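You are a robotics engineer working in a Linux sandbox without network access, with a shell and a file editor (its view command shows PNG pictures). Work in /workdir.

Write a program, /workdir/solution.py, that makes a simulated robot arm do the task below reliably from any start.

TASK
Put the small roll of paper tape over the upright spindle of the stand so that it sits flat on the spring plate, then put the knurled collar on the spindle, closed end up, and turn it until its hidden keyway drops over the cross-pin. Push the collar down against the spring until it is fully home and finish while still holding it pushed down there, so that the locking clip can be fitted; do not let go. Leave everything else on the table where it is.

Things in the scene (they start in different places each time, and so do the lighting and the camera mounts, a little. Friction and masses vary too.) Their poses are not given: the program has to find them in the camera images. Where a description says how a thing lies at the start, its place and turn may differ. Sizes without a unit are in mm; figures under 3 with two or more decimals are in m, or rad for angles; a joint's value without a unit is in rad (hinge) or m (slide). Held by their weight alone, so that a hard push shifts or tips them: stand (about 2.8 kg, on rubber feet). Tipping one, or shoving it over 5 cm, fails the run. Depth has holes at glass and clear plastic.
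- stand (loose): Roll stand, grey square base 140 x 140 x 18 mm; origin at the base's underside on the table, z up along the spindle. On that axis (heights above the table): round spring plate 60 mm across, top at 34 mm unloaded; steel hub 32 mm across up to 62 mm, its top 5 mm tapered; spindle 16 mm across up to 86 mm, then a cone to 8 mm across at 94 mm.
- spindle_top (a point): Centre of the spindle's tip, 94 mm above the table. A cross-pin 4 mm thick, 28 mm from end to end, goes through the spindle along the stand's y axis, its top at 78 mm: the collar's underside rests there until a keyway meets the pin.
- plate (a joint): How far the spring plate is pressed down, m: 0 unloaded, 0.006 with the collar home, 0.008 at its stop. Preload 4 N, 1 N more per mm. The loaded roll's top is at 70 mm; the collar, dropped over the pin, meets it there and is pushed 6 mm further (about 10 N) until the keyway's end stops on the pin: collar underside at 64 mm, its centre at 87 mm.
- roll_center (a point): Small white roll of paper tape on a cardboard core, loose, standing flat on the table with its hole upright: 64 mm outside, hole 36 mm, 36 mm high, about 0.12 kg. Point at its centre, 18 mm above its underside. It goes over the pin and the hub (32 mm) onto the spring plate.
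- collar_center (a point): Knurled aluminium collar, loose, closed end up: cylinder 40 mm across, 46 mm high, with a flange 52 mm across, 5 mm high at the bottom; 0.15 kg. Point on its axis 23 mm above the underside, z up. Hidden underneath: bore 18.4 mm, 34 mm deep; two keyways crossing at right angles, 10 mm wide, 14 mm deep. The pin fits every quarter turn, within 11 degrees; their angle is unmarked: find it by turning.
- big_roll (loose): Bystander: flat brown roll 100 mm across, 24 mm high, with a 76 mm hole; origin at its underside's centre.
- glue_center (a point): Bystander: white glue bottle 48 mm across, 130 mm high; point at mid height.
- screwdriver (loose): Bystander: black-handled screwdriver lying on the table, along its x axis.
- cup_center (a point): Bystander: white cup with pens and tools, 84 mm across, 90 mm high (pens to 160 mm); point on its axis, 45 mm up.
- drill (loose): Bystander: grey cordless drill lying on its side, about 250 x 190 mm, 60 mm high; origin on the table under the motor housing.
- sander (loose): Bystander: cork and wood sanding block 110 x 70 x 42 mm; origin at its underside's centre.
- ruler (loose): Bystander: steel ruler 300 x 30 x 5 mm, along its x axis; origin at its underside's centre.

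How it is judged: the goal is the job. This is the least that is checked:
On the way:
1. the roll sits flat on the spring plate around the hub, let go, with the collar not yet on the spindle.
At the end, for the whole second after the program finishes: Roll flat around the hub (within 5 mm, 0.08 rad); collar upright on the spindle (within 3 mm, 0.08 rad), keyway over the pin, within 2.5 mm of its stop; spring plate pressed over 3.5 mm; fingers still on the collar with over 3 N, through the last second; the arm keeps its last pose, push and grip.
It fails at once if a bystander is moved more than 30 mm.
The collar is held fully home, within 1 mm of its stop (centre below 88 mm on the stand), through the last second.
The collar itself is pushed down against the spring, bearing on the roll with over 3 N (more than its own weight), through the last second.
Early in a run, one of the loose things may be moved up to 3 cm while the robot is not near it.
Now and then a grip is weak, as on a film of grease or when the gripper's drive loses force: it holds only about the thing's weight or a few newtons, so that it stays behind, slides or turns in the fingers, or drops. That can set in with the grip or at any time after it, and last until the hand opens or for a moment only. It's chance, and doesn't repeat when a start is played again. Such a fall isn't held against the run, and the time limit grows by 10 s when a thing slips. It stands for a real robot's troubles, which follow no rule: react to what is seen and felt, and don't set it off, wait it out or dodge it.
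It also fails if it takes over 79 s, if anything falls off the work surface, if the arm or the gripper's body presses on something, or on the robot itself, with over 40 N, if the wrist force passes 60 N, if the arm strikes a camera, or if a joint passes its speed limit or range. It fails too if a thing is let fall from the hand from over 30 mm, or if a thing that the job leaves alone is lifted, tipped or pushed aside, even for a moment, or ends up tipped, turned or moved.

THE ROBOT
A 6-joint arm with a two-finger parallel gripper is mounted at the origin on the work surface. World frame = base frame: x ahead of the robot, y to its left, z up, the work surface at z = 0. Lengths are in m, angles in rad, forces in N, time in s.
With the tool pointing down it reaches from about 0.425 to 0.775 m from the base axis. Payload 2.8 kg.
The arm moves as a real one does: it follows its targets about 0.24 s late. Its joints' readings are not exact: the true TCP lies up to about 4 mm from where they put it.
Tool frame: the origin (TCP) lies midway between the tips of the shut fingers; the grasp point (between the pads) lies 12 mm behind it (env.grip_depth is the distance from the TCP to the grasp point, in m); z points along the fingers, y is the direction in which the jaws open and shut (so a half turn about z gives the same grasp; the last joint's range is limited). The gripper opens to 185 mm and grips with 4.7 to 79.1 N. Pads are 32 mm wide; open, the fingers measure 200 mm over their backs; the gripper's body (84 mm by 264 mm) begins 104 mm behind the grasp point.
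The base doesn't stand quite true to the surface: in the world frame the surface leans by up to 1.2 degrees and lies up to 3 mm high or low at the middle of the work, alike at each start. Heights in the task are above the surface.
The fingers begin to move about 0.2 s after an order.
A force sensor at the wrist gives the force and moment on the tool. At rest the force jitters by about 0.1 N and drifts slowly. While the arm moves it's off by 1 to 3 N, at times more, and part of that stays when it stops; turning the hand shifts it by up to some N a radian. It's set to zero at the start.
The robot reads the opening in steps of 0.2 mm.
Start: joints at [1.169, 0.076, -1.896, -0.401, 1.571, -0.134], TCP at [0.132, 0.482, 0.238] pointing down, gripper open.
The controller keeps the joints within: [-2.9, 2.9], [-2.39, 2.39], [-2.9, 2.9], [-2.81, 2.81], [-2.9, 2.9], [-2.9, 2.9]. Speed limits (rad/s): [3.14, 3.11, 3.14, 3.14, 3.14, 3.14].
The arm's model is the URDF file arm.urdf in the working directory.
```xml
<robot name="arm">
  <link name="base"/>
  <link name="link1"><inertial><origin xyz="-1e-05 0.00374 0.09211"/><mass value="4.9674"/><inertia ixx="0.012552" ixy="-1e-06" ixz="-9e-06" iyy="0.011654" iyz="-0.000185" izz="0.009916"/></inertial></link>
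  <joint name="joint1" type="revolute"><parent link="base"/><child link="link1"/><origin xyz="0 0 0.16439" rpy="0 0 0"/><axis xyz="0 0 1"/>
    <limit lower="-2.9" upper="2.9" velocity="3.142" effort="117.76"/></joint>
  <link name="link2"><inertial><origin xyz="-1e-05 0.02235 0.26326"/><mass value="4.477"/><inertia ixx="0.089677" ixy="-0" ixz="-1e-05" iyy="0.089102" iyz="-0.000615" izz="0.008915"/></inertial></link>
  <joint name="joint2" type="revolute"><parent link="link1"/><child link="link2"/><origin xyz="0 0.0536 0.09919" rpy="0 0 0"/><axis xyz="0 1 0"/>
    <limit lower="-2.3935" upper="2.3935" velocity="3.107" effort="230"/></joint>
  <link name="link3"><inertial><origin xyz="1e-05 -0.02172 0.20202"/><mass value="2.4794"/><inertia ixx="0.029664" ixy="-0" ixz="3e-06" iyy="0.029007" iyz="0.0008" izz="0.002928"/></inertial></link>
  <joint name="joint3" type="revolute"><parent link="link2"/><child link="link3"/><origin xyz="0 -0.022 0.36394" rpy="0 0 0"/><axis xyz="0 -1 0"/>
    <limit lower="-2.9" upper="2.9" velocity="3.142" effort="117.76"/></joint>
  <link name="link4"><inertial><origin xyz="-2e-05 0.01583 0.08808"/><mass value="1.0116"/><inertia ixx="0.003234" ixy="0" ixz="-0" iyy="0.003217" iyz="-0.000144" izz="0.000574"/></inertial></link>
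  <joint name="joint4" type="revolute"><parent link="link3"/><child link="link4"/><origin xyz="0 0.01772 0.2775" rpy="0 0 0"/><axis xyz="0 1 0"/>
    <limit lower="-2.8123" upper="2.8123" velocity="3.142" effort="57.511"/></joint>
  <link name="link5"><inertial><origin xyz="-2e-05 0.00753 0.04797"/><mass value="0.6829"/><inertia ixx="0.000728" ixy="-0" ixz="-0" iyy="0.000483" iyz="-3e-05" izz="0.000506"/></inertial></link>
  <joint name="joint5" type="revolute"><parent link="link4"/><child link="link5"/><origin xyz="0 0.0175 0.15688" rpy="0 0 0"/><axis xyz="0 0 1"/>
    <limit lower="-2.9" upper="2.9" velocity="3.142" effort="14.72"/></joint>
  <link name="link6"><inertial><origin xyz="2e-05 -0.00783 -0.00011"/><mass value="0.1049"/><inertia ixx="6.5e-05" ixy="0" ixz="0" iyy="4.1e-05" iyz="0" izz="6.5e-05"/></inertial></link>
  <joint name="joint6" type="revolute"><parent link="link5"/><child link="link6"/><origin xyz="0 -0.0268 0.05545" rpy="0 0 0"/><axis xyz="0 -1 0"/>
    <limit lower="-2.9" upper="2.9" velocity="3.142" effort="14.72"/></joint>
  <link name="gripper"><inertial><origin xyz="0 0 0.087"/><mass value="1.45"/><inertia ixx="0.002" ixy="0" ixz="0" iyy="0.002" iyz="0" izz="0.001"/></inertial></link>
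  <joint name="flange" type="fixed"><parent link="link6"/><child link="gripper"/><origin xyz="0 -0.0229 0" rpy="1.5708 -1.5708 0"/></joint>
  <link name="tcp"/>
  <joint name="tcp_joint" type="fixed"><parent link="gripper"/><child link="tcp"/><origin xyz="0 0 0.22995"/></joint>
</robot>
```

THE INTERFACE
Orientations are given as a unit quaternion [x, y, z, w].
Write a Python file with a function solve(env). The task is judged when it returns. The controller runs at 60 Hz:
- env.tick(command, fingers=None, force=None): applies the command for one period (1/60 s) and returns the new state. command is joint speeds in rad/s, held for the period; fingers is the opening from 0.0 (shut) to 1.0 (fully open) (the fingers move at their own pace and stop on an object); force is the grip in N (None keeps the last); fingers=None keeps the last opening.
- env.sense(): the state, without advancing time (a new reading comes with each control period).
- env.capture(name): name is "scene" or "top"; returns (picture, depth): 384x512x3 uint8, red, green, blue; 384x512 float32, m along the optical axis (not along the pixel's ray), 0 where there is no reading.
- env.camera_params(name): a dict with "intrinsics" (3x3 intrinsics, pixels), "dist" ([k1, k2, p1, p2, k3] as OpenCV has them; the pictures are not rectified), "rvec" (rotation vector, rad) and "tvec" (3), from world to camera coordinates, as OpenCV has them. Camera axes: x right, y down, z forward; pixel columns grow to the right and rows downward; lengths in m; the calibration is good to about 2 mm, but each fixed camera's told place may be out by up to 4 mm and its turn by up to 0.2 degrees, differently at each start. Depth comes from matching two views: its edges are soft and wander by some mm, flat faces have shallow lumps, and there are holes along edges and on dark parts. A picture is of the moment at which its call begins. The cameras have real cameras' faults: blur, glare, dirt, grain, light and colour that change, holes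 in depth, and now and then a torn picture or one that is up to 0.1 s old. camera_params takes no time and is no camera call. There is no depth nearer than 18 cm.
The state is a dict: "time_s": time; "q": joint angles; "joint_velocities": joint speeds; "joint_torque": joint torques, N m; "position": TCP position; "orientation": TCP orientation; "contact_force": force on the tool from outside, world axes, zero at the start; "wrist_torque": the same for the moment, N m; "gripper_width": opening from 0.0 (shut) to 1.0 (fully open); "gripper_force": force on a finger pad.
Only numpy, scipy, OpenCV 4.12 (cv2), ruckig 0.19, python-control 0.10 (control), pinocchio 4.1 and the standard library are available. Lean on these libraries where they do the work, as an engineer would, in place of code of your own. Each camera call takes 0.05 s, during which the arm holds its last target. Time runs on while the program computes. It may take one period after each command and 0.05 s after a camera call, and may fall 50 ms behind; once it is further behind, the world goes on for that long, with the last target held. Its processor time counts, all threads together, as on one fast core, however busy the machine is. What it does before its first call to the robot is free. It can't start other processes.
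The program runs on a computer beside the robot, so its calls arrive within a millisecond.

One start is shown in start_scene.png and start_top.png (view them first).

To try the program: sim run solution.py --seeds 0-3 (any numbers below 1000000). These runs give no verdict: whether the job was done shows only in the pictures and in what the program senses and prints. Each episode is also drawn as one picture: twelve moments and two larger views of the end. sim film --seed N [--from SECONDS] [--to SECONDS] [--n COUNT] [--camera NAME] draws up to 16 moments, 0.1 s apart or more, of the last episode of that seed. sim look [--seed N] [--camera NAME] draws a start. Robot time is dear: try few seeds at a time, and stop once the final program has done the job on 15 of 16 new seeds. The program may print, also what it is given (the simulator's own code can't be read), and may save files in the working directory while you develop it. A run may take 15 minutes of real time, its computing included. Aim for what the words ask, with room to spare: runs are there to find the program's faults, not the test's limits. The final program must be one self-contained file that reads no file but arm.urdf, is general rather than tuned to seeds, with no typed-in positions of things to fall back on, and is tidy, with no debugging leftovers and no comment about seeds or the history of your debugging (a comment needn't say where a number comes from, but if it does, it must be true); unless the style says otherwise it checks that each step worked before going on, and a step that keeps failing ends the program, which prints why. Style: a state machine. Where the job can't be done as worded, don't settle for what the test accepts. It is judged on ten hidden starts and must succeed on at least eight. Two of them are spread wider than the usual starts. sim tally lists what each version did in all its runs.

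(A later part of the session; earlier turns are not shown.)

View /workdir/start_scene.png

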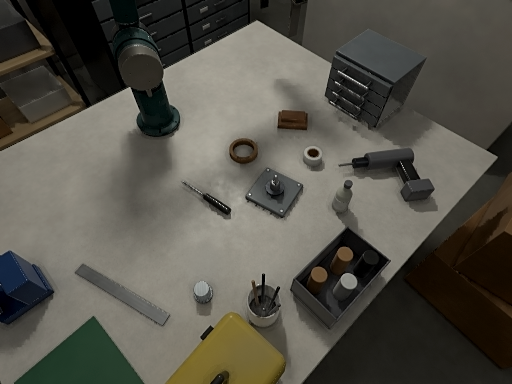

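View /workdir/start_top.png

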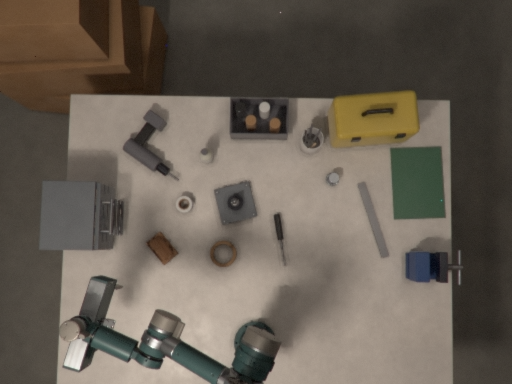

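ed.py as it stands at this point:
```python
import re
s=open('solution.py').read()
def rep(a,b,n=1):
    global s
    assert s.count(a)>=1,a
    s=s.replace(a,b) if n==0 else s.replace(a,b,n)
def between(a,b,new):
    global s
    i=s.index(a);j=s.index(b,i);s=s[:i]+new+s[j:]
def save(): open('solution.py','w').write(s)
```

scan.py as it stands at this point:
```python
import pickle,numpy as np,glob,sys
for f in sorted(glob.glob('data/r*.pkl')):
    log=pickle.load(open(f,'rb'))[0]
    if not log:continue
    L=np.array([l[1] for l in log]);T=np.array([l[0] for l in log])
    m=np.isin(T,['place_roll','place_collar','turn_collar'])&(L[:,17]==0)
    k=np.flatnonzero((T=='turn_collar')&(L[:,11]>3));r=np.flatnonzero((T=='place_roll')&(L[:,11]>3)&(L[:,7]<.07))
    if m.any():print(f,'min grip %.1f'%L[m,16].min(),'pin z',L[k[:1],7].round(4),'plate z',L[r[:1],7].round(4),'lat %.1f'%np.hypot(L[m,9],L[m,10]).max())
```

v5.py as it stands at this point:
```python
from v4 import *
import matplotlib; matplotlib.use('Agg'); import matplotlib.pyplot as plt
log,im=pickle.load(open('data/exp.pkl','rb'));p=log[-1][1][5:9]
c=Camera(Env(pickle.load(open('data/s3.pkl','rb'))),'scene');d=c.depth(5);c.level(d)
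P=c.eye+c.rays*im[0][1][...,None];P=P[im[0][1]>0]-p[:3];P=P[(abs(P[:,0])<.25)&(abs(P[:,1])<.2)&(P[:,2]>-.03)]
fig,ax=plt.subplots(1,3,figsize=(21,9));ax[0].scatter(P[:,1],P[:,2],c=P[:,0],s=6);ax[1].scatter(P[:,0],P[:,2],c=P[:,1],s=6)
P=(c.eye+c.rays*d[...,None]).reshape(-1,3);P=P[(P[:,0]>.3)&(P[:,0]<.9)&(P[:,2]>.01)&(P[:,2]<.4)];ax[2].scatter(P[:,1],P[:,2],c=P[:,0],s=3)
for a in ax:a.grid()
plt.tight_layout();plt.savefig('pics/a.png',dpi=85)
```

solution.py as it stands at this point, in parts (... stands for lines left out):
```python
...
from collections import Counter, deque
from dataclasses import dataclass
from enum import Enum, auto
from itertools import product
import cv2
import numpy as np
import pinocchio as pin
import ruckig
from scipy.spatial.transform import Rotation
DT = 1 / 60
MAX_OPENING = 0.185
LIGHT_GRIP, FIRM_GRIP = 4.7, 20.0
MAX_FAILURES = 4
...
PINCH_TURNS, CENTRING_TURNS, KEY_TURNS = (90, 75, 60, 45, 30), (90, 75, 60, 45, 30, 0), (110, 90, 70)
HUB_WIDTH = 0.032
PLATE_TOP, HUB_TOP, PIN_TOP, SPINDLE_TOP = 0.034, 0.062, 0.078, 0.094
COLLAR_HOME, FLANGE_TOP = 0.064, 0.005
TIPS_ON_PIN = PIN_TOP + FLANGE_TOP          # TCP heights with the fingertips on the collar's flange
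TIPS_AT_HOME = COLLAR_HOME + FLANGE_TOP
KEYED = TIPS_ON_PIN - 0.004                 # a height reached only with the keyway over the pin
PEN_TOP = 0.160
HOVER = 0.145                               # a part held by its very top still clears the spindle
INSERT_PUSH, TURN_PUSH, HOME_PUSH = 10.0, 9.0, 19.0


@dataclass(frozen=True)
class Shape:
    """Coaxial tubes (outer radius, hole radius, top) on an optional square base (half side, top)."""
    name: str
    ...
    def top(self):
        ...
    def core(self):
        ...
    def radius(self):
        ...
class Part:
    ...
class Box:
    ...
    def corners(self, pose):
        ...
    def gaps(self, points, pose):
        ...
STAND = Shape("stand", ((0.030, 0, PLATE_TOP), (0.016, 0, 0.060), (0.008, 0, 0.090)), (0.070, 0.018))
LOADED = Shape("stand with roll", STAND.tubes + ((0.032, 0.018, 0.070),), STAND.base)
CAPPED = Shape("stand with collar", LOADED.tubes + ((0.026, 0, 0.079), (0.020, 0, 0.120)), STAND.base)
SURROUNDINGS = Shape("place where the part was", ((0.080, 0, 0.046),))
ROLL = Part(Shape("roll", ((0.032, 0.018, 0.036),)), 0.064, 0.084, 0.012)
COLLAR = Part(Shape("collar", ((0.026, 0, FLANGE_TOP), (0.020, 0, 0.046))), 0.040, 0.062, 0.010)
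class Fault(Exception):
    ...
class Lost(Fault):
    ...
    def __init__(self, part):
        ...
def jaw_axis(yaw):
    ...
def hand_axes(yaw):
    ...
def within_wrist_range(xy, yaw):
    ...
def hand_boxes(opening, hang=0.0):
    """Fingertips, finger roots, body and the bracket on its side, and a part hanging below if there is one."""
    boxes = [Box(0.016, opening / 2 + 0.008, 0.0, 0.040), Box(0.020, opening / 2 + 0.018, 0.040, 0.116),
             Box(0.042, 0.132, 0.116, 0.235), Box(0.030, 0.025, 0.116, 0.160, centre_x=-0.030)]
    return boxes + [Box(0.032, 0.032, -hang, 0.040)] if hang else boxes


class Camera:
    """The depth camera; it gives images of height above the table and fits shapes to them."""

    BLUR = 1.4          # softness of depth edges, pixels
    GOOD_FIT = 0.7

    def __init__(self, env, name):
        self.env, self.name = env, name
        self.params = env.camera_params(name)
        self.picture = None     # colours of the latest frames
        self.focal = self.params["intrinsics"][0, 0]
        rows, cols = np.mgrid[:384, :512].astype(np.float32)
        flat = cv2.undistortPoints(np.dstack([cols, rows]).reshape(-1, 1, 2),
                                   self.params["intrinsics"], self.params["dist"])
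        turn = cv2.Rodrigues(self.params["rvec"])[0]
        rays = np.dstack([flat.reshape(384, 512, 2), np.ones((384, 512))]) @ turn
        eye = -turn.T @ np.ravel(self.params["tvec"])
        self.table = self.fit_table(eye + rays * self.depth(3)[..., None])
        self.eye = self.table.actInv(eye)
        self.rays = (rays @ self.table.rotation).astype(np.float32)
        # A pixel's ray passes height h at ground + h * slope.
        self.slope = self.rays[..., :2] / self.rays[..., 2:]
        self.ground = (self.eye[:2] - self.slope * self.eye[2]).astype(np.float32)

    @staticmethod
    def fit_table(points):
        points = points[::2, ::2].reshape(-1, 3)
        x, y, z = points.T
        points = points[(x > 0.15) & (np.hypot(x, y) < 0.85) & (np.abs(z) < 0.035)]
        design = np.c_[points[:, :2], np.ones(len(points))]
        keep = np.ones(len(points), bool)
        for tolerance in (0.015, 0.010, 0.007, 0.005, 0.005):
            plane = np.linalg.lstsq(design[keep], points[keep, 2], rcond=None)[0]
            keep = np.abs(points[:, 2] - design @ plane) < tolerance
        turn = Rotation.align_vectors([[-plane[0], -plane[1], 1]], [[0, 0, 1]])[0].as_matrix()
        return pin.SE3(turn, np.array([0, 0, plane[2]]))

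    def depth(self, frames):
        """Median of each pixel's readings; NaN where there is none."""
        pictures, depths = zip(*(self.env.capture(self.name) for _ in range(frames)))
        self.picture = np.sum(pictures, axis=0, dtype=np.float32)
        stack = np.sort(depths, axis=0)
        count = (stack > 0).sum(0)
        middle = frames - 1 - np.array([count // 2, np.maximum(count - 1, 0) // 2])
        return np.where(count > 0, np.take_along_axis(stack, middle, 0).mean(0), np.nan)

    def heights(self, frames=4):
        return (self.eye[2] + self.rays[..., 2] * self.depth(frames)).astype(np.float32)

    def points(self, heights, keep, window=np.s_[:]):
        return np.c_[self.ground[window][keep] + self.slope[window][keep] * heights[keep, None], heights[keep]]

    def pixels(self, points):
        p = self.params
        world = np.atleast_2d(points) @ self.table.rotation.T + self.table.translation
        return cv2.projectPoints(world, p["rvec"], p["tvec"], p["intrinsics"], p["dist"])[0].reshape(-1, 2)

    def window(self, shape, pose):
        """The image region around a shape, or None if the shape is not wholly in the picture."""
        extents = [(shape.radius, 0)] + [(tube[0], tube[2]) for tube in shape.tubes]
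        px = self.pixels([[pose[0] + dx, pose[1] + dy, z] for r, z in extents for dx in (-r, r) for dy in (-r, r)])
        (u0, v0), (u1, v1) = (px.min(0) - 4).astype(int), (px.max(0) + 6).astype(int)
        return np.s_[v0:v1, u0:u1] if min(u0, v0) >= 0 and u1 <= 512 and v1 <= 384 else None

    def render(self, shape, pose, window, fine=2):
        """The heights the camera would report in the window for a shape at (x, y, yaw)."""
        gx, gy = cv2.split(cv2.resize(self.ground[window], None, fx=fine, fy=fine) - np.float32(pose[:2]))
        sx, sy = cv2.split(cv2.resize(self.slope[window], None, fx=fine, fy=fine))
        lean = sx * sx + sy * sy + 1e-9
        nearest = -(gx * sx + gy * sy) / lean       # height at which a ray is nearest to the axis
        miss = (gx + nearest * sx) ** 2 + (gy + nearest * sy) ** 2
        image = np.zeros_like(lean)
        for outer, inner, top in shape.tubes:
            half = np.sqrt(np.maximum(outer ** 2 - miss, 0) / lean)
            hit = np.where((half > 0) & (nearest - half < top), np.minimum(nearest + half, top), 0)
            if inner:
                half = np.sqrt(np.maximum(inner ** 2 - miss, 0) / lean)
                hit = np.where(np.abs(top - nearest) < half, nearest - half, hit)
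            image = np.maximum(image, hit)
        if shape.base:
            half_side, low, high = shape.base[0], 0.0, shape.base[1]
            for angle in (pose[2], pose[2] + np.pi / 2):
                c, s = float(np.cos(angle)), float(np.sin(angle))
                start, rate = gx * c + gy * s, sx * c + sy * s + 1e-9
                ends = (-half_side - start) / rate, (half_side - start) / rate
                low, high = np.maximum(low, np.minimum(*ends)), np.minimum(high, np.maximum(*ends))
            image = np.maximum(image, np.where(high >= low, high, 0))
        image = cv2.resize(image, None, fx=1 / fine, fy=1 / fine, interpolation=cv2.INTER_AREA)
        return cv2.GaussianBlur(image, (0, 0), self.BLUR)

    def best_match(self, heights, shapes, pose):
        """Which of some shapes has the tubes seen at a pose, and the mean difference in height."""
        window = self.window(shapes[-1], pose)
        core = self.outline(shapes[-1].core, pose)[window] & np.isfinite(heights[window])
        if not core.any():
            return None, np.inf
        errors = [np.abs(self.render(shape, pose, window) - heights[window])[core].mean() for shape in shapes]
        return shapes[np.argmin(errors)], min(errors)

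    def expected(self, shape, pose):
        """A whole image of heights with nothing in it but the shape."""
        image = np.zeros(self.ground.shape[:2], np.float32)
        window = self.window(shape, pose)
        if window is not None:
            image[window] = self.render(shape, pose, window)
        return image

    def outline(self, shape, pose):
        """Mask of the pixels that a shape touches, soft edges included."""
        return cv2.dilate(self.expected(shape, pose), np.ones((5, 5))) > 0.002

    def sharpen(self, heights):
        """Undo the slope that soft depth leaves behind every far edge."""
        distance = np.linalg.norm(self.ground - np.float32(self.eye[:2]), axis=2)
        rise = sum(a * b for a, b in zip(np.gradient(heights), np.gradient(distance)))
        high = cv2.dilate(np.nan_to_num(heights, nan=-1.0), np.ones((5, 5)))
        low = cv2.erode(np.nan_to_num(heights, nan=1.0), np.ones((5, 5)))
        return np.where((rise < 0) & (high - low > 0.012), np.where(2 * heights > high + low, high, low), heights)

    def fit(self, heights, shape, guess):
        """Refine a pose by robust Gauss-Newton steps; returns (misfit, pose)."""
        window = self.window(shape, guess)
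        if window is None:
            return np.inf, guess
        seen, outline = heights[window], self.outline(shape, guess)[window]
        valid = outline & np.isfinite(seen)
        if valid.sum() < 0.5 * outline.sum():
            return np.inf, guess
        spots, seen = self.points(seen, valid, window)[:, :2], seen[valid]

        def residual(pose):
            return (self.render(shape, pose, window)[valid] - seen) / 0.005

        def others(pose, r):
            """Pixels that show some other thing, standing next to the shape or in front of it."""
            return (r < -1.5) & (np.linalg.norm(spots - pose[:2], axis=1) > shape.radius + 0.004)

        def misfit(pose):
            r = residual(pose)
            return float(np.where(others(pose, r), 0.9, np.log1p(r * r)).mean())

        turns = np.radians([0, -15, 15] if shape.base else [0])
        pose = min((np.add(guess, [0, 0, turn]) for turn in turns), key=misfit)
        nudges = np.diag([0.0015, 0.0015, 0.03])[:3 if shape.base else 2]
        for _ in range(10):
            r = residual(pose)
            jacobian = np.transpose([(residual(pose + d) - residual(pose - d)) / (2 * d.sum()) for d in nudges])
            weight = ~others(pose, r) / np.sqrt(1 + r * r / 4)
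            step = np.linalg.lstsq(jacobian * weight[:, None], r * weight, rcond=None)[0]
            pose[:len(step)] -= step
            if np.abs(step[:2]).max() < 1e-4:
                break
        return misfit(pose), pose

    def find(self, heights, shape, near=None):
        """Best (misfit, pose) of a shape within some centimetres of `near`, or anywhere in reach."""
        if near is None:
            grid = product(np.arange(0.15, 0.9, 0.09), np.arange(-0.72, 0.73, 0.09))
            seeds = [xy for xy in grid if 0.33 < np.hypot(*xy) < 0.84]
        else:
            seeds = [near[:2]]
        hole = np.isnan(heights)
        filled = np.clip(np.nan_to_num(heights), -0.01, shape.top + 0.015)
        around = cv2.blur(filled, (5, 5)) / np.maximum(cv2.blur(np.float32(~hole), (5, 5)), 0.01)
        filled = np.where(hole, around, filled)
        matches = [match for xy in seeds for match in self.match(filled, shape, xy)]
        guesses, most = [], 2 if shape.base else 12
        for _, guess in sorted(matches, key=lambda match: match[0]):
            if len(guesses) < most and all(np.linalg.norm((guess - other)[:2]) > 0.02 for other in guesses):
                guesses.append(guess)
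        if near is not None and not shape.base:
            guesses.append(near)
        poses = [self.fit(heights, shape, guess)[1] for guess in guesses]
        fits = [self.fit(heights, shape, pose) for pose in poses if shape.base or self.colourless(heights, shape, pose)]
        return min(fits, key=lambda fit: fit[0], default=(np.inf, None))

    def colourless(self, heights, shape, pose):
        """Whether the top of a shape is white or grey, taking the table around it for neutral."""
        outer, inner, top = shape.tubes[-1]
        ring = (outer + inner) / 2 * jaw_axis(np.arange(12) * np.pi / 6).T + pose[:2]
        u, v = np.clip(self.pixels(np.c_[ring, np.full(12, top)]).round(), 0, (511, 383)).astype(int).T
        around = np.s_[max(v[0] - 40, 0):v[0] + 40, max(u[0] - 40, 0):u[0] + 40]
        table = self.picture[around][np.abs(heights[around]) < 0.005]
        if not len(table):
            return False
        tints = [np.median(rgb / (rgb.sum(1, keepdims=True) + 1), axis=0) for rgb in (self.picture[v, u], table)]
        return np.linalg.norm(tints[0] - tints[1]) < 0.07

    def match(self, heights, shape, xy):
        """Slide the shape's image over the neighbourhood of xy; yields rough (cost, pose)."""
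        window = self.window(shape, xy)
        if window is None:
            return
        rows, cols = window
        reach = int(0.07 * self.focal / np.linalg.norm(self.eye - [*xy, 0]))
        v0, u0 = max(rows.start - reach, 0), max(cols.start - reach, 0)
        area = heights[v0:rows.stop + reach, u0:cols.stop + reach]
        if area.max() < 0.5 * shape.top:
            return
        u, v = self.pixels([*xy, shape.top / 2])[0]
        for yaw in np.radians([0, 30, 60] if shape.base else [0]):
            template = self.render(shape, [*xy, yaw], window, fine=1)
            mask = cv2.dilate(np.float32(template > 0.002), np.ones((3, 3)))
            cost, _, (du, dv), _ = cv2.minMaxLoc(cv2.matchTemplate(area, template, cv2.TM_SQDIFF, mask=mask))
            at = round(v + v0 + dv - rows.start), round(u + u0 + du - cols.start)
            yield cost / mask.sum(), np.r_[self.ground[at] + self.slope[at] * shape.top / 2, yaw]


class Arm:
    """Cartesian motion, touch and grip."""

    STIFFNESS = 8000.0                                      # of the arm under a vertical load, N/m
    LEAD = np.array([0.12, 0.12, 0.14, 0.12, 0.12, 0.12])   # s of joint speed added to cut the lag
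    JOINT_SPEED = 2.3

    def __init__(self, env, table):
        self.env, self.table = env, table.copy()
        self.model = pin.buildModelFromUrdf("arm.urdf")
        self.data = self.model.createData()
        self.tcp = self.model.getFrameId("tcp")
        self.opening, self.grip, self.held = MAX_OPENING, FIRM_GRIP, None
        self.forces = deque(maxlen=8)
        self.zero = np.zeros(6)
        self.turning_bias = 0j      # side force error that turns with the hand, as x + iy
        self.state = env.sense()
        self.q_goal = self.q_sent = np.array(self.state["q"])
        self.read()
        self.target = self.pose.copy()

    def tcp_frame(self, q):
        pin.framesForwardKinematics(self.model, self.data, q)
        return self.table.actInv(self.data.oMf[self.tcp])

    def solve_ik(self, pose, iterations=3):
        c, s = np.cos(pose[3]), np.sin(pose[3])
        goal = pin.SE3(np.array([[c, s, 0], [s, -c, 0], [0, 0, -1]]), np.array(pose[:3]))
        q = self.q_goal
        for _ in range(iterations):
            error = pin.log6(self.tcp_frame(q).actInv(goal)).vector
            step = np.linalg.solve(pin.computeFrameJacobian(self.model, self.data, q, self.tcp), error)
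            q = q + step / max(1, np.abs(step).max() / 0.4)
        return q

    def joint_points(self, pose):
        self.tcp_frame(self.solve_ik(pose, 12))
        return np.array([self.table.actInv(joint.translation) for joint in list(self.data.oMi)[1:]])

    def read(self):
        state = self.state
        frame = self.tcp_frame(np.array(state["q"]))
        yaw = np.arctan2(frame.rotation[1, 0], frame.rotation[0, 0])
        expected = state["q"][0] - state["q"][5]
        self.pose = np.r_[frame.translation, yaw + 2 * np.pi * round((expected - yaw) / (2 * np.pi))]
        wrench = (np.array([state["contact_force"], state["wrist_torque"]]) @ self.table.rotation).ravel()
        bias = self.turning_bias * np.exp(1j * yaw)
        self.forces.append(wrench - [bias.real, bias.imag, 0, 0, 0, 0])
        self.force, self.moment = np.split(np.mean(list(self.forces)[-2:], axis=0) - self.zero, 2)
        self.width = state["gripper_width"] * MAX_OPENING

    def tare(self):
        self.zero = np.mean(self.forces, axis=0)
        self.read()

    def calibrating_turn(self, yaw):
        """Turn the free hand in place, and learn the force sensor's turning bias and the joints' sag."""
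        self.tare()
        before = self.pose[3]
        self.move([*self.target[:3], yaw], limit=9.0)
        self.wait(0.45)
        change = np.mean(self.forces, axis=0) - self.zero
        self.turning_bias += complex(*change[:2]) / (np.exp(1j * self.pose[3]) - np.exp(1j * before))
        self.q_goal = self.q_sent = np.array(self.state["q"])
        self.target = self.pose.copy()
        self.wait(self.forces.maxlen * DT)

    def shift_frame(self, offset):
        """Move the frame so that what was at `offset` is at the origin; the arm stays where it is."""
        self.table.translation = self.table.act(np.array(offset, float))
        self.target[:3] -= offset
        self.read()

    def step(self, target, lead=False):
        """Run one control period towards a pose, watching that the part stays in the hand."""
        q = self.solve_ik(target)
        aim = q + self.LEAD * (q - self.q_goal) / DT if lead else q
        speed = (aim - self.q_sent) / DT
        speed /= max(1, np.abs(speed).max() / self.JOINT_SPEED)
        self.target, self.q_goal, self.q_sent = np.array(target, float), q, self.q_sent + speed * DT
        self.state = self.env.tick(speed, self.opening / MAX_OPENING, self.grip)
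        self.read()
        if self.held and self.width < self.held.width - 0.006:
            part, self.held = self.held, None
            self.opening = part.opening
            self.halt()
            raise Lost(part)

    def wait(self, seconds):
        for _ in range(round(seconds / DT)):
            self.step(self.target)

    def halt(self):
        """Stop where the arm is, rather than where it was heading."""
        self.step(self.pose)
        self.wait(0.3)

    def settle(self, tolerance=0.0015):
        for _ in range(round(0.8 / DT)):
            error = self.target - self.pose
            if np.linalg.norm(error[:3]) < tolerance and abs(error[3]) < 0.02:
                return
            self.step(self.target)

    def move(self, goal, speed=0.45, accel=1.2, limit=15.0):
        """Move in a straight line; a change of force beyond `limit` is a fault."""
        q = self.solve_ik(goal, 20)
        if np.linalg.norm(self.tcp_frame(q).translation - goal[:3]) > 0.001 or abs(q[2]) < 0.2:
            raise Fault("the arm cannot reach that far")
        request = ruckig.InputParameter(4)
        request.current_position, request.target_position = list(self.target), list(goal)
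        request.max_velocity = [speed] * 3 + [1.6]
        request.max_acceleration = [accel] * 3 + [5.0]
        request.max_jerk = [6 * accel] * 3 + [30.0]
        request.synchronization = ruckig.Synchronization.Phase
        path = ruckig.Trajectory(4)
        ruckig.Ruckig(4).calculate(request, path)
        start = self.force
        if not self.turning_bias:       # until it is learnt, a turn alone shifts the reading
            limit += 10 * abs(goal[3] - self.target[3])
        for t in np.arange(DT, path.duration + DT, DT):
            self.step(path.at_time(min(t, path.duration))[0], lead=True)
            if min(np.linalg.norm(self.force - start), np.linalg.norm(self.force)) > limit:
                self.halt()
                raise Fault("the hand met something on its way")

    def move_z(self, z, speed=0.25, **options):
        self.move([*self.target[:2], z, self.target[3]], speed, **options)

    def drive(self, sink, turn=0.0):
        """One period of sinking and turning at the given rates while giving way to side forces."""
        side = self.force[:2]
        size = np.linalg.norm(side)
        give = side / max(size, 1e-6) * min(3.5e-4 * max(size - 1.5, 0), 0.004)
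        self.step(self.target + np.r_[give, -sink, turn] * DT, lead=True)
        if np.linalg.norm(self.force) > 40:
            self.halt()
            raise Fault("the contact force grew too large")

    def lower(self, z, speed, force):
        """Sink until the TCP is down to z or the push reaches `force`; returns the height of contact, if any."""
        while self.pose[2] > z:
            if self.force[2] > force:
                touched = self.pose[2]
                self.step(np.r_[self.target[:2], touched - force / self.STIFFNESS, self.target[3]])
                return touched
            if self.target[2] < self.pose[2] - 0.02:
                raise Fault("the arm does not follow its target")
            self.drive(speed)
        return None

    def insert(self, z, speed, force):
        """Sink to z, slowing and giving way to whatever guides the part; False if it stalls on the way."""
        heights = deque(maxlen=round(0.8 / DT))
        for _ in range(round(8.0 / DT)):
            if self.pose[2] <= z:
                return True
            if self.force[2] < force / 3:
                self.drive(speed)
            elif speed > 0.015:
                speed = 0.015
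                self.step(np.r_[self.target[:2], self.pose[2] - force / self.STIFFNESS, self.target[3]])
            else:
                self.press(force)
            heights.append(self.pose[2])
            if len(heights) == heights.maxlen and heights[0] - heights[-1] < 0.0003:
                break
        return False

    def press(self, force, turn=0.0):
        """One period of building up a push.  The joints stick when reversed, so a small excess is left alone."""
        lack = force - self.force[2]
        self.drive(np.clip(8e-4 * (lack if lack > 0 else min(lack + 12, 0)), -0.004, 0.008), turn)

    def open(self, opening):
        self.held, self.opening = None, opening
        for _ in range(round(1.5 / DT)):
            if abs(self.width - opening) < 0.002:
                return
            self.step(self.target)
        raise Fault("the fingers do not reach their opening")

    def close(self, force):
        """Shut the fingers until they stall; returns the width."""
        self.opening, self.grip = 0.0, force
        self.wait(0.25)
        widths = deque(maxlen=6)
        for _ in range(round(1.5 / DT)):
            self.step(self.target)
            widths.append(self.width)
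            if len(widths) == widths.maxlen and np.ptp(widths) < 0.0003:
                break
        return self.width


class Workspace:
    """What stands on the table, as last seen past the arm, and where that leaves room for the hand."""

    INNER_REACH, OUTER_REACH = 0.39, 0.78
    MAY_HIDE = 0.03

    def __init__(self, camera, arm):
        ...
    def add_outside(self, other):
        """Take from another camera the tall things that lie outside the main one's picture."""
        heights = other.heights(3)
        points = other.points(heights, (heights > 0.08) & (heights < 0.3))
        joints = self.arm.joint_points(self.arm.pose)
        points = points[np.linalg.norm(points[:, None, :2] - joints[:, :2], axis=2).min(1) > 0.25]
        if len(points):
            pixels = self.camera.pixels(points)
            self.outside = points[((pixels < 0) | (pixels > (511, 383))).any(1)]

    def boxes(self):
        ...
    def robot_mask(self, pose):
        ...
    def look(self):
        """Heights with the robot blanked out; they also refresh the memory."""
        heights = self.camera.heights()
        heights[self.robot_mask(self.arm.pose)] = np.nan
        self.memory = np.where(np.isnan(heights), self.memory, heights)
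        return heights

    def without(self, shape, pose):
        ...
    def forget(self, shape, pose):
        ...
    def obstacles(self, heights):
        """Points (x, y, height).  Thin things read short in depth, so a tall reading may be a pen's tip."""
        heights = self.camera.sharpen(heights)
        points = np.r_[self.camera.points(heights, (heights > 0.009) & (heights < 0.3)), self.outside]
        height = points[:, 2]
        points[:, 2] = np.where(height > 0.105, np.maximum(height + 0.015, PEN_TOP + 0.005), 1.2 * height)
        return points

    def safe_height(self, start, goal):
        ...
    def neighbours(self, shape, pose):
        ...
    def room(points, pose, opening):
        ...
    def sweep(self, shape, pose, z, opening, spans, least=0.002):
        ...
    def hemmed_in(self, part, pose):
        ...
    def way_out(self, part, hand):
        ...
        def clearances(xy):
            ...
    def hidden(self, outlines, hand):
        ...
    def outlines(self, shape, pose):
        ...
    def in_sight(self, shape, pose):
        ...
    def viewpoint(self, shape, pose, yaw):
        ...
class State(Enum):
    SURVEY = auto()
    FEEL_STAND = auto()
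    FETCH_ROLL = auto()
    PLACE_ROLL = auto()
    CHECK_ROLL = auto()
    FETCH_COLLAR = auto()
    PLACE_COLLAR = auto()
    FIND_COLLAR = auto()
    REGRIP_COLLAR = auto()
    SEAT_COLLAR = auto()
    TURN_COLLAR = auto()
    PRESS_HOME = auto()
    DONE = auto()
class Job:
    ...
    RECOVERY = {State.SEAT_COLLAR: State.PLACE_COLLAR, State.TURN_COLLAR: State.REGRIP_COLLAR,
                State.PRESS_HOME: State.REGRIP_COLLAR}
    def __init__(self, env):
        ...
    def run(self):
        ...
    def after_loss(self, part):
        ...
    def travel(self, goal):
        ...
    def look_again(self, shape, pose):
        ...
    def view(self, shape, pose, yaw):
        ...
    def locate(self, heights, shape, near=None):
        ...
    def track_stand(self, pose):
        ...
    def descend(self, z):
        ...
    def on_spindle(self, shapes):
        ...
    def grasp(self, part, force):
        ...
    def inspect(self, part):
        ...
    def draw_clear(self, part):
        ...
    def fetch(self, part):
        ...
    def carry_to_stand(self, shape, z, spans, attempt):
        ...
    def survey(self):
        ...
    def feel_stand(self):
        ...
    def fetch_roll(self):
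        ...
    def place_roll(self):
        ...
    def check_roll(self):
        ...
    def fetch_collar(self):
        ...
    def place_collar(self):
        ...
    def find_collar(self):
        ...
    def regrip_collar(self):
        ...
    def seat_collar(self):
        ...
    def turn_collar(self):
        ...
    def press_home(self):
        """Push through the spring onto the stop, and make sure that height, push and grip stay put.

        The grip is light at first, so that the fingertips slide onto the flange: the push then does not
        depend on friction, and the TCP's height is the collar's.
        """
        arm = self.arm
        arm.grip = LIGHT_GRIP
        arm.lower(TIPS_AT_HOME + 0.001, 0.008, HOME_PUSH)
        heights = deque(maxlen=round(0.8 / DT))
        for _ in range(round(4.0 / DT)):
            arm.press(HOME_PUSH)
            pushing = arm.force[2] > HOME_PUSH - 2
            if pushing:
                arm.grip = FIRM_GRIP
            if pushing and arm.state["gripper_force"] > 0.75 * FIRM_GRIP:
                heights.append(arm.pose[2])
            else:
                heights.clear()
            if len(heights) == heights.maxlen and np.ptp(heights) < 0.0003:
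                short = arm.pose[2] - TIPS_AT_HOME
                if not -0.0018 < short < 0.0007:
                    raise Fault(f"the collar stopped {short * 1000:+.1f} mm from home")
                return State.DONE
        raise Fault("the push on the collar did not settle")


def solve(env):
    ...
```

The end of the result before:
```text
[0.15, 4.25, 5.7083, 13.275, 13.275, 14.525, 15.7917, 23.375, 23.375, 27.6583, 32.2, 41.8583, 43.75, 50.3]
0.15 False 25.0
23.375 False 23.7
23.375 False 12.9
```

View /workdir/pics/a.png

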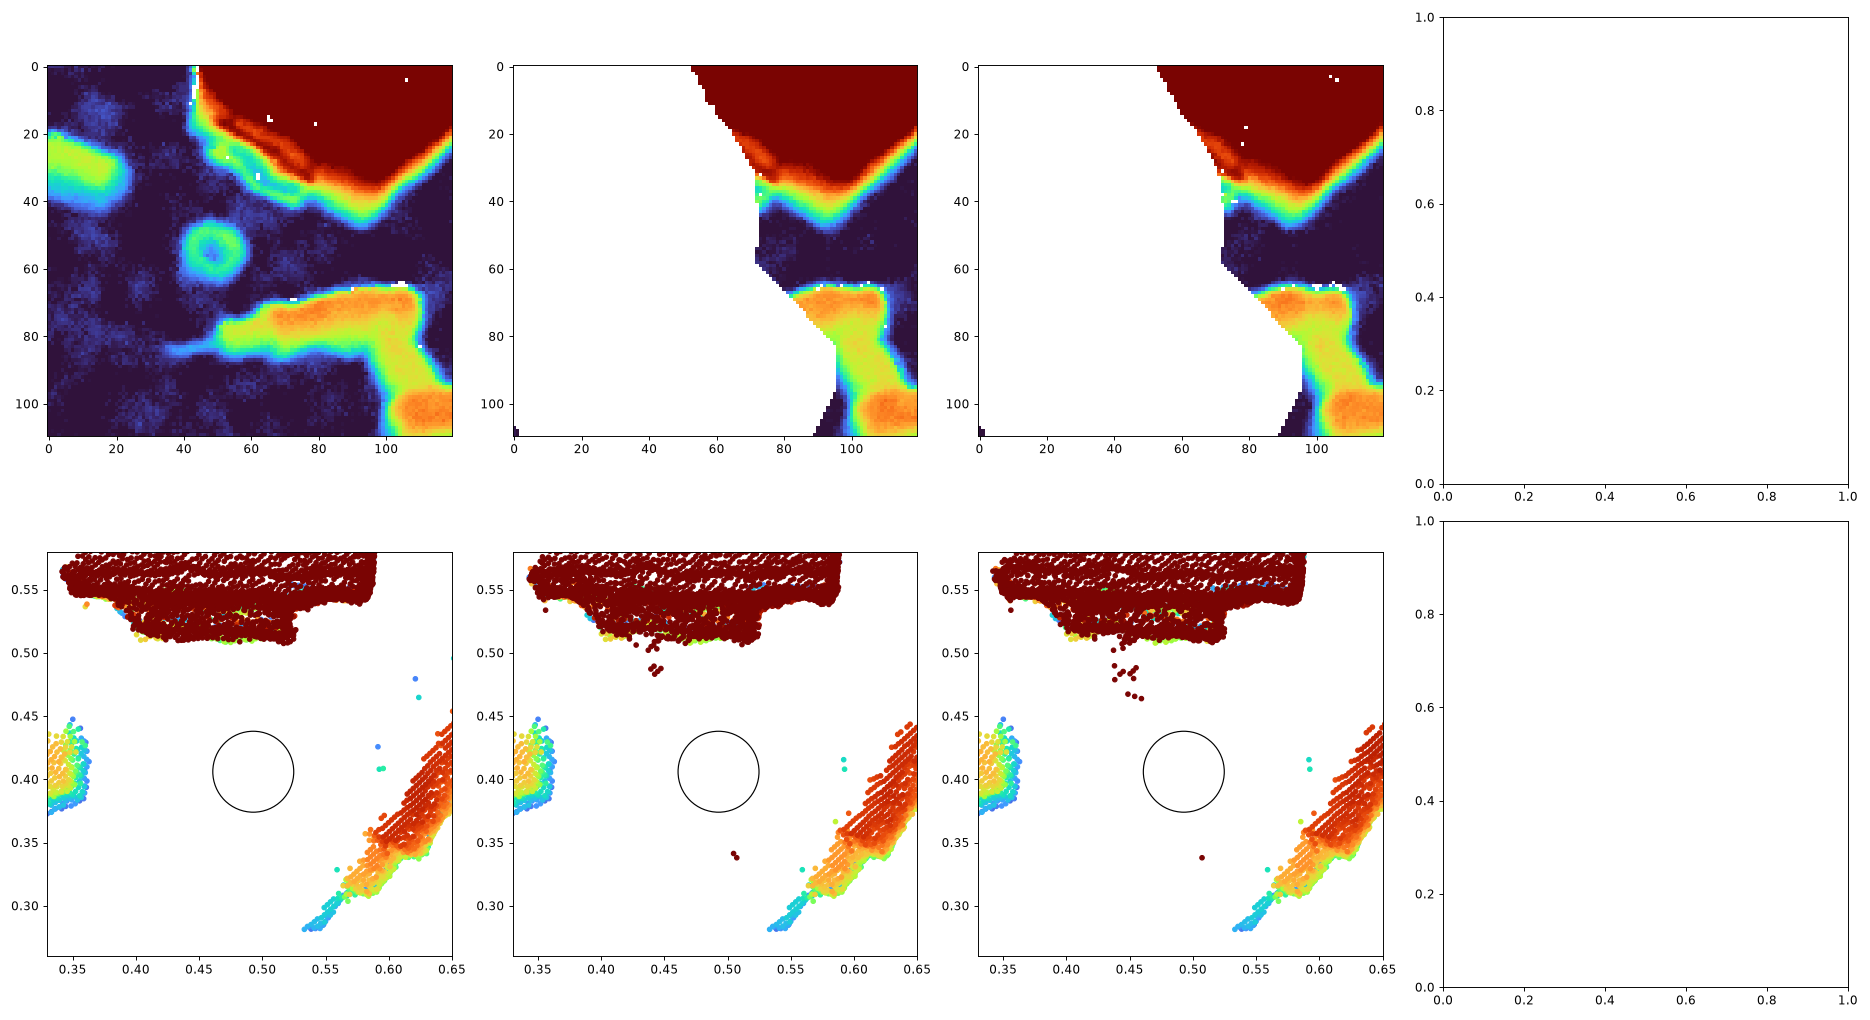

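```bash
cd /workdir; python - <<'E'
import pickle,numpy as np,cv2,glob,matplotlib; matplotlib.use('Agg'); import matplotlib.pyplot as plt
R=[]
for f in glob.glob('data/r*.pkl'):
    L=pickle.load(open(f,'rb'))[1];h0=L[0][1].astype(np.float32);top=cv2.dilate(np.nan_to_num(h0,nan=2),np.ones((7,7)))
    for t,h in L[1:]:
        h=h.astype(np.float32);m=cv2.morphologyEx(np.uint8(np.isnan(h)),cv2.MORPH_OPEN,np.ones((13,13)))
        d=cv2.distanceTransform(1-m,cv2.DIST_L2,3);leak=(h>top+.03)&(h>.125)
        if leak.any():R.append((leak.sum(),d[leak].max(),f,t,h,leak))
R.sort(key=lambda r:-r[0]);print(len(R),[(int(r[0]),round(float(r[1]))) for r in R[:40]])
fig,ax=plt.subplots(3,3,figsize=(21,16))
for a,r in zip(ax.flat,R[:27:3]):
    a.imshow(r[4],vmin=0,vmax=.5,cmap='turbo');v,u=np.nonzero(r[5]);a.plot(u,v,'m.',ms=2);a.set_title(f'{r[2]} {r[3]}')
plt.tight_layout();plt.savefig('pics/a.png',dpi=85)
E
```

View /workdir/pics/a.png

```text
53 [(300, 18), (218, 14), (196, 14), (194, 12), (188, 13), (186, 13), (173, 13), (171, 11), (158, 10), (148, 12), (146, 10), (131, 10), (118, 9), (111, 10), (110, 8), (98, 8), (93, 9), (88, 4), (75, 9), (74, 13), (71, 8), (70, 7), (66, 7), (58, 8), (57, 5), (56, 5), (51, 8), (48, 8), (41, 9), (40, 6), (39, 2), (39, 7), (36, 5), (32, 4), (31, 4), (26, 7), (21, 5), (16, 4), (13, 4), (13, 4)]
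```

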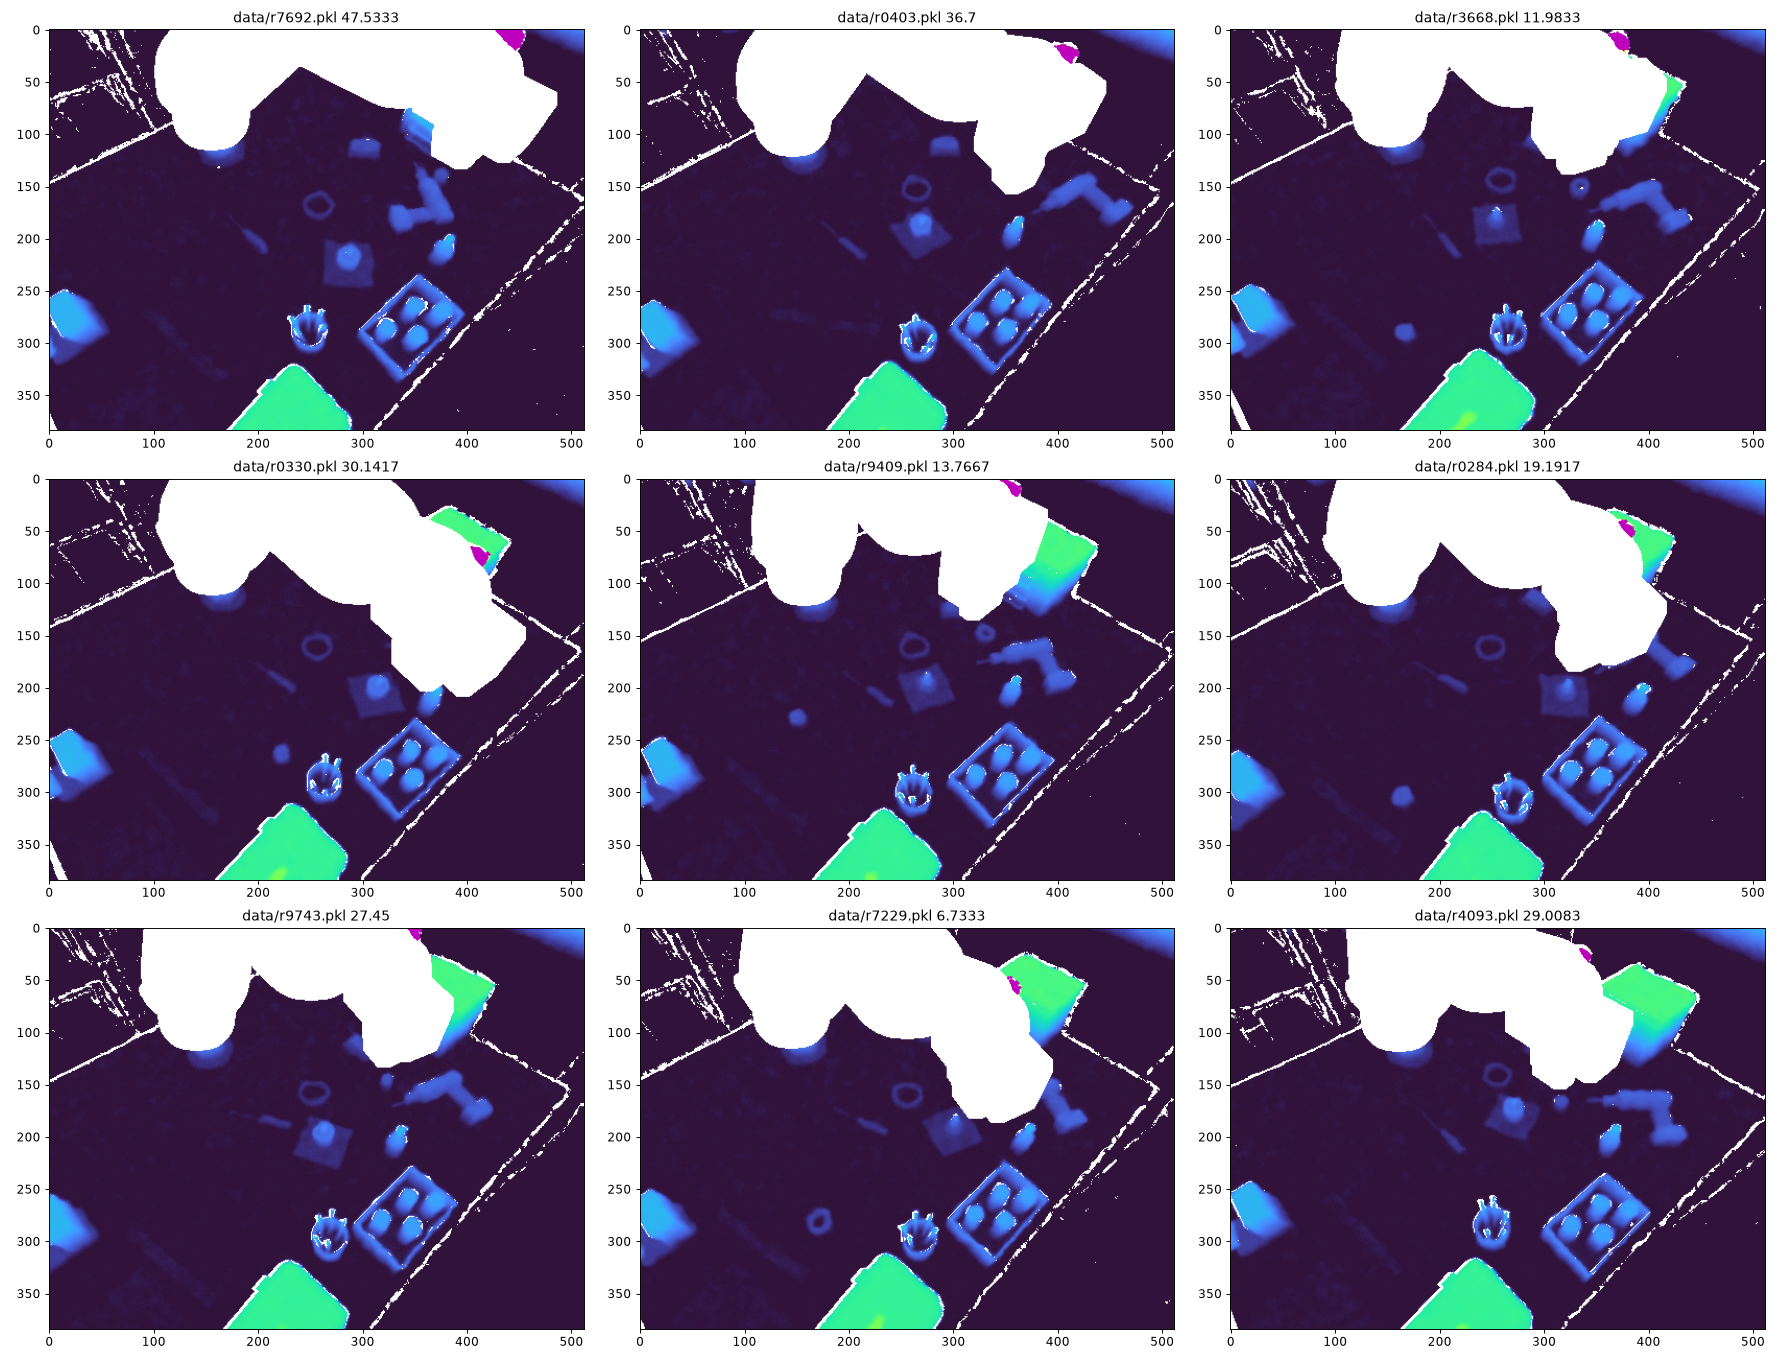

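```bash
cd /workdir; cat > e16.py <<'E'
from ed import *
rep('''"""Fingertips, finger roots, body and the bracket on its side, and a part hanging below if there is one."""''','''"""Fingertips, finger roots, body, the bracket on its side, the wrist, and any part hanging below."""''')
rep("centre_x=-0.030)]","centre_x=-0.030),\n             Box(0.055, 0.055, 0.235, 0.380)]")
rep('''        heights[self.robot_mask(self.arm.pose)] = np.nan
''','''        too_tall = cv2.dilate(np.uint8(heights > self.TALLEST), np.ones((15, 15))) > 0
        heights[self.robot_mask(self.arm.pose) | too_tall] = np.nan
''')
rep("    MAY_HIDE = 0.03\n","    MAY_HIDE = 0.03\n    TALLEST = 0.3       # anything taller is taken for the robot\n")
rep("(heights > 0.08) & (heights < 0.3)","(heights > 0.08) & (heights < self.TALLEST)")
rep("(heights > 0.009) & (heights < 0.3)","heights > 0.009")
rep("10.0, 9.0, 19.0","10.0, 9.0, 20.0");rep("HOME_PUSH - 2","HOME_PUSH - 4")
save()
E
python e16.py; cat solution.py dbg_tail.py > dbg.py; rm data/r*.pkl; sim run dbg.py --seeds 2004;  sim run dbg.py --seeds 11; python - <<'E'
import pickle,numpy as np,cv2,glob
for f in glob.glob('data/r*.pkl'):
    L=pickle.load(open(f,'rb'))[1];h0=L[0][1].astype(np.float32);top=cv2.dilate(np.nan_to_num(h0,nan=2),np.ones((7,7)))
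    print(f,[int(((h>top+.03)&(h>.085)).sum()) for t,h in L[1:]])
E
```

```text
seed 2004: ran (58.41 s, 1.59 s of it while the program computed)
  peaks (forces smoothed over 0.04 s; joint_speed as a share of its limit): {'wrist_N': 22.49, 'joint_speed': 0.51}
  printed:
    13.1 s, FEEL_STAND: the stand has moved since it was felt
    Collar held home with 23 N at 57.1 s.
    data/r3140.pkl survey@0.1 [stand 0.20 [628.8  33. ]] [roll 0.20 [492.6 407.7]] [collar 0.22 [ 529.3 -339.4]] feel_stand@0.1 sw[ 73. -17.] [stand 0.24 [628.5  32.5]] sw[ 73. -17.] [stand 0.13 [627.2  33.7]] bias(1.6-1.8j) [stand 0.22 [646.4  32.5]] [stand 0.20 [646.5  32.6]] feel_stand@13.1 sw[ -17. -107.] [stand 0.21 [646.   32.2]] sw[ -17. -107.] [stand 0.16 [644.1  32.5]] bias(1.6-1.8j) [stand 0.21 [646.1  32.8]] [stand 0.20 [646.3  32.5]] shift[-3.3 -0.4  0.1] fetch_roll@23.1 sw[ 65. 125.] [roll 0.21 [493.5 405.8]] sw[ 64. 124.] place_roll@32.5 [stand 0.22 [647.   31.8]] sw[123. 123.] check_roll@38.5 [stand 0.71 [646.   32.2]] [stand with roll 0.30 [646.4  32.6]] bm[ 3.2 15.   3.2] fetch_collar@39.8 sw[117.  27.] [collar 0.21 [ 529.3 -339.5]] sw[117.  27.] place_collar@48.0 [stand with roll 0.28 [646.7  32.8]] sw[ 28. -82.] turn_collar@52.5 press_home@54.0
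    end z 68.6 F [-4.4 -0.3 23.3] xy [1.4 0.5]
seed 2004 drawn, picture: /workdir/pics/film_78_2004.png
1 run
seed 11: ran (60.45 s, 2.12 s of it while the program computed)
  peaks (forces smoothed over 0.04 s; joint_speed as a share of its limit): {'wrist_N': 20.08, 'joint_speed': 0.51}
  printed:
    Collar held home with 21 N at 59.1 s.
    data/r7692.pkl survey@0.1 [stand 0.22 [613.5  17.8]] [roll 0.41 [ 523.2 -365.6]] [collar 0.56 [528.1 453.1]] feel_stand@0.1 sw[ 77. -13.] [stand 0.22 [613.   17.2]] sw[ 77. -13.] [stand 0.17 [612.9  19.4]] bias(-2.1-0.2j) [stand 0.19 [611.8  17.9]] [stand 0.21 [612.2  18. ]] shift[ 2.1 -0.1 -1.8] fetch_roll@13.3 sw[ -15. -105.] [roll 0.29 [ 527.2 -385.1]] sw[ -16. -106.] place_roll@21.8 [stand 0.21 [611.1  17.7]] sw[-108. -108.] check_roll@27.6 [stand 0.69 [612.2  20.1]] [stand with roll 0.26 [611.3  17.7]] bm[ 2.8 15.2  2.8] fetch_collar@29.1 sw[-109.  -19.] [collar 0.59 [527.9 452.2]] sw[106. 106.] sw[106.  16.] [collar 0.66 [528.1 459. ]] sw[106. 106.] sw[109. 109.] [collar 0.37 [579.7 478.4]] sw[115. 115.] place_collar@50.1 [stand with roll 0.26 [611.6  17.5]] sw[117.   7.] turn_collar@54.9 press_home@56.7
    end z 68.7 F [-3.7  1.8 21. ] xy [ 0.7 -0.1]
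seed 11 drawn, picture: /workdir/pics/film_79_11.png
1 run
data/r3140.pkl [0, 0, 0, 0, 0, 0, 0, 0, 0, 0, 0, 0, 0]
data/r7692.pkl [0, 0, 0, 0, 0, 0, 0, 0, 0, 0, 0]
```

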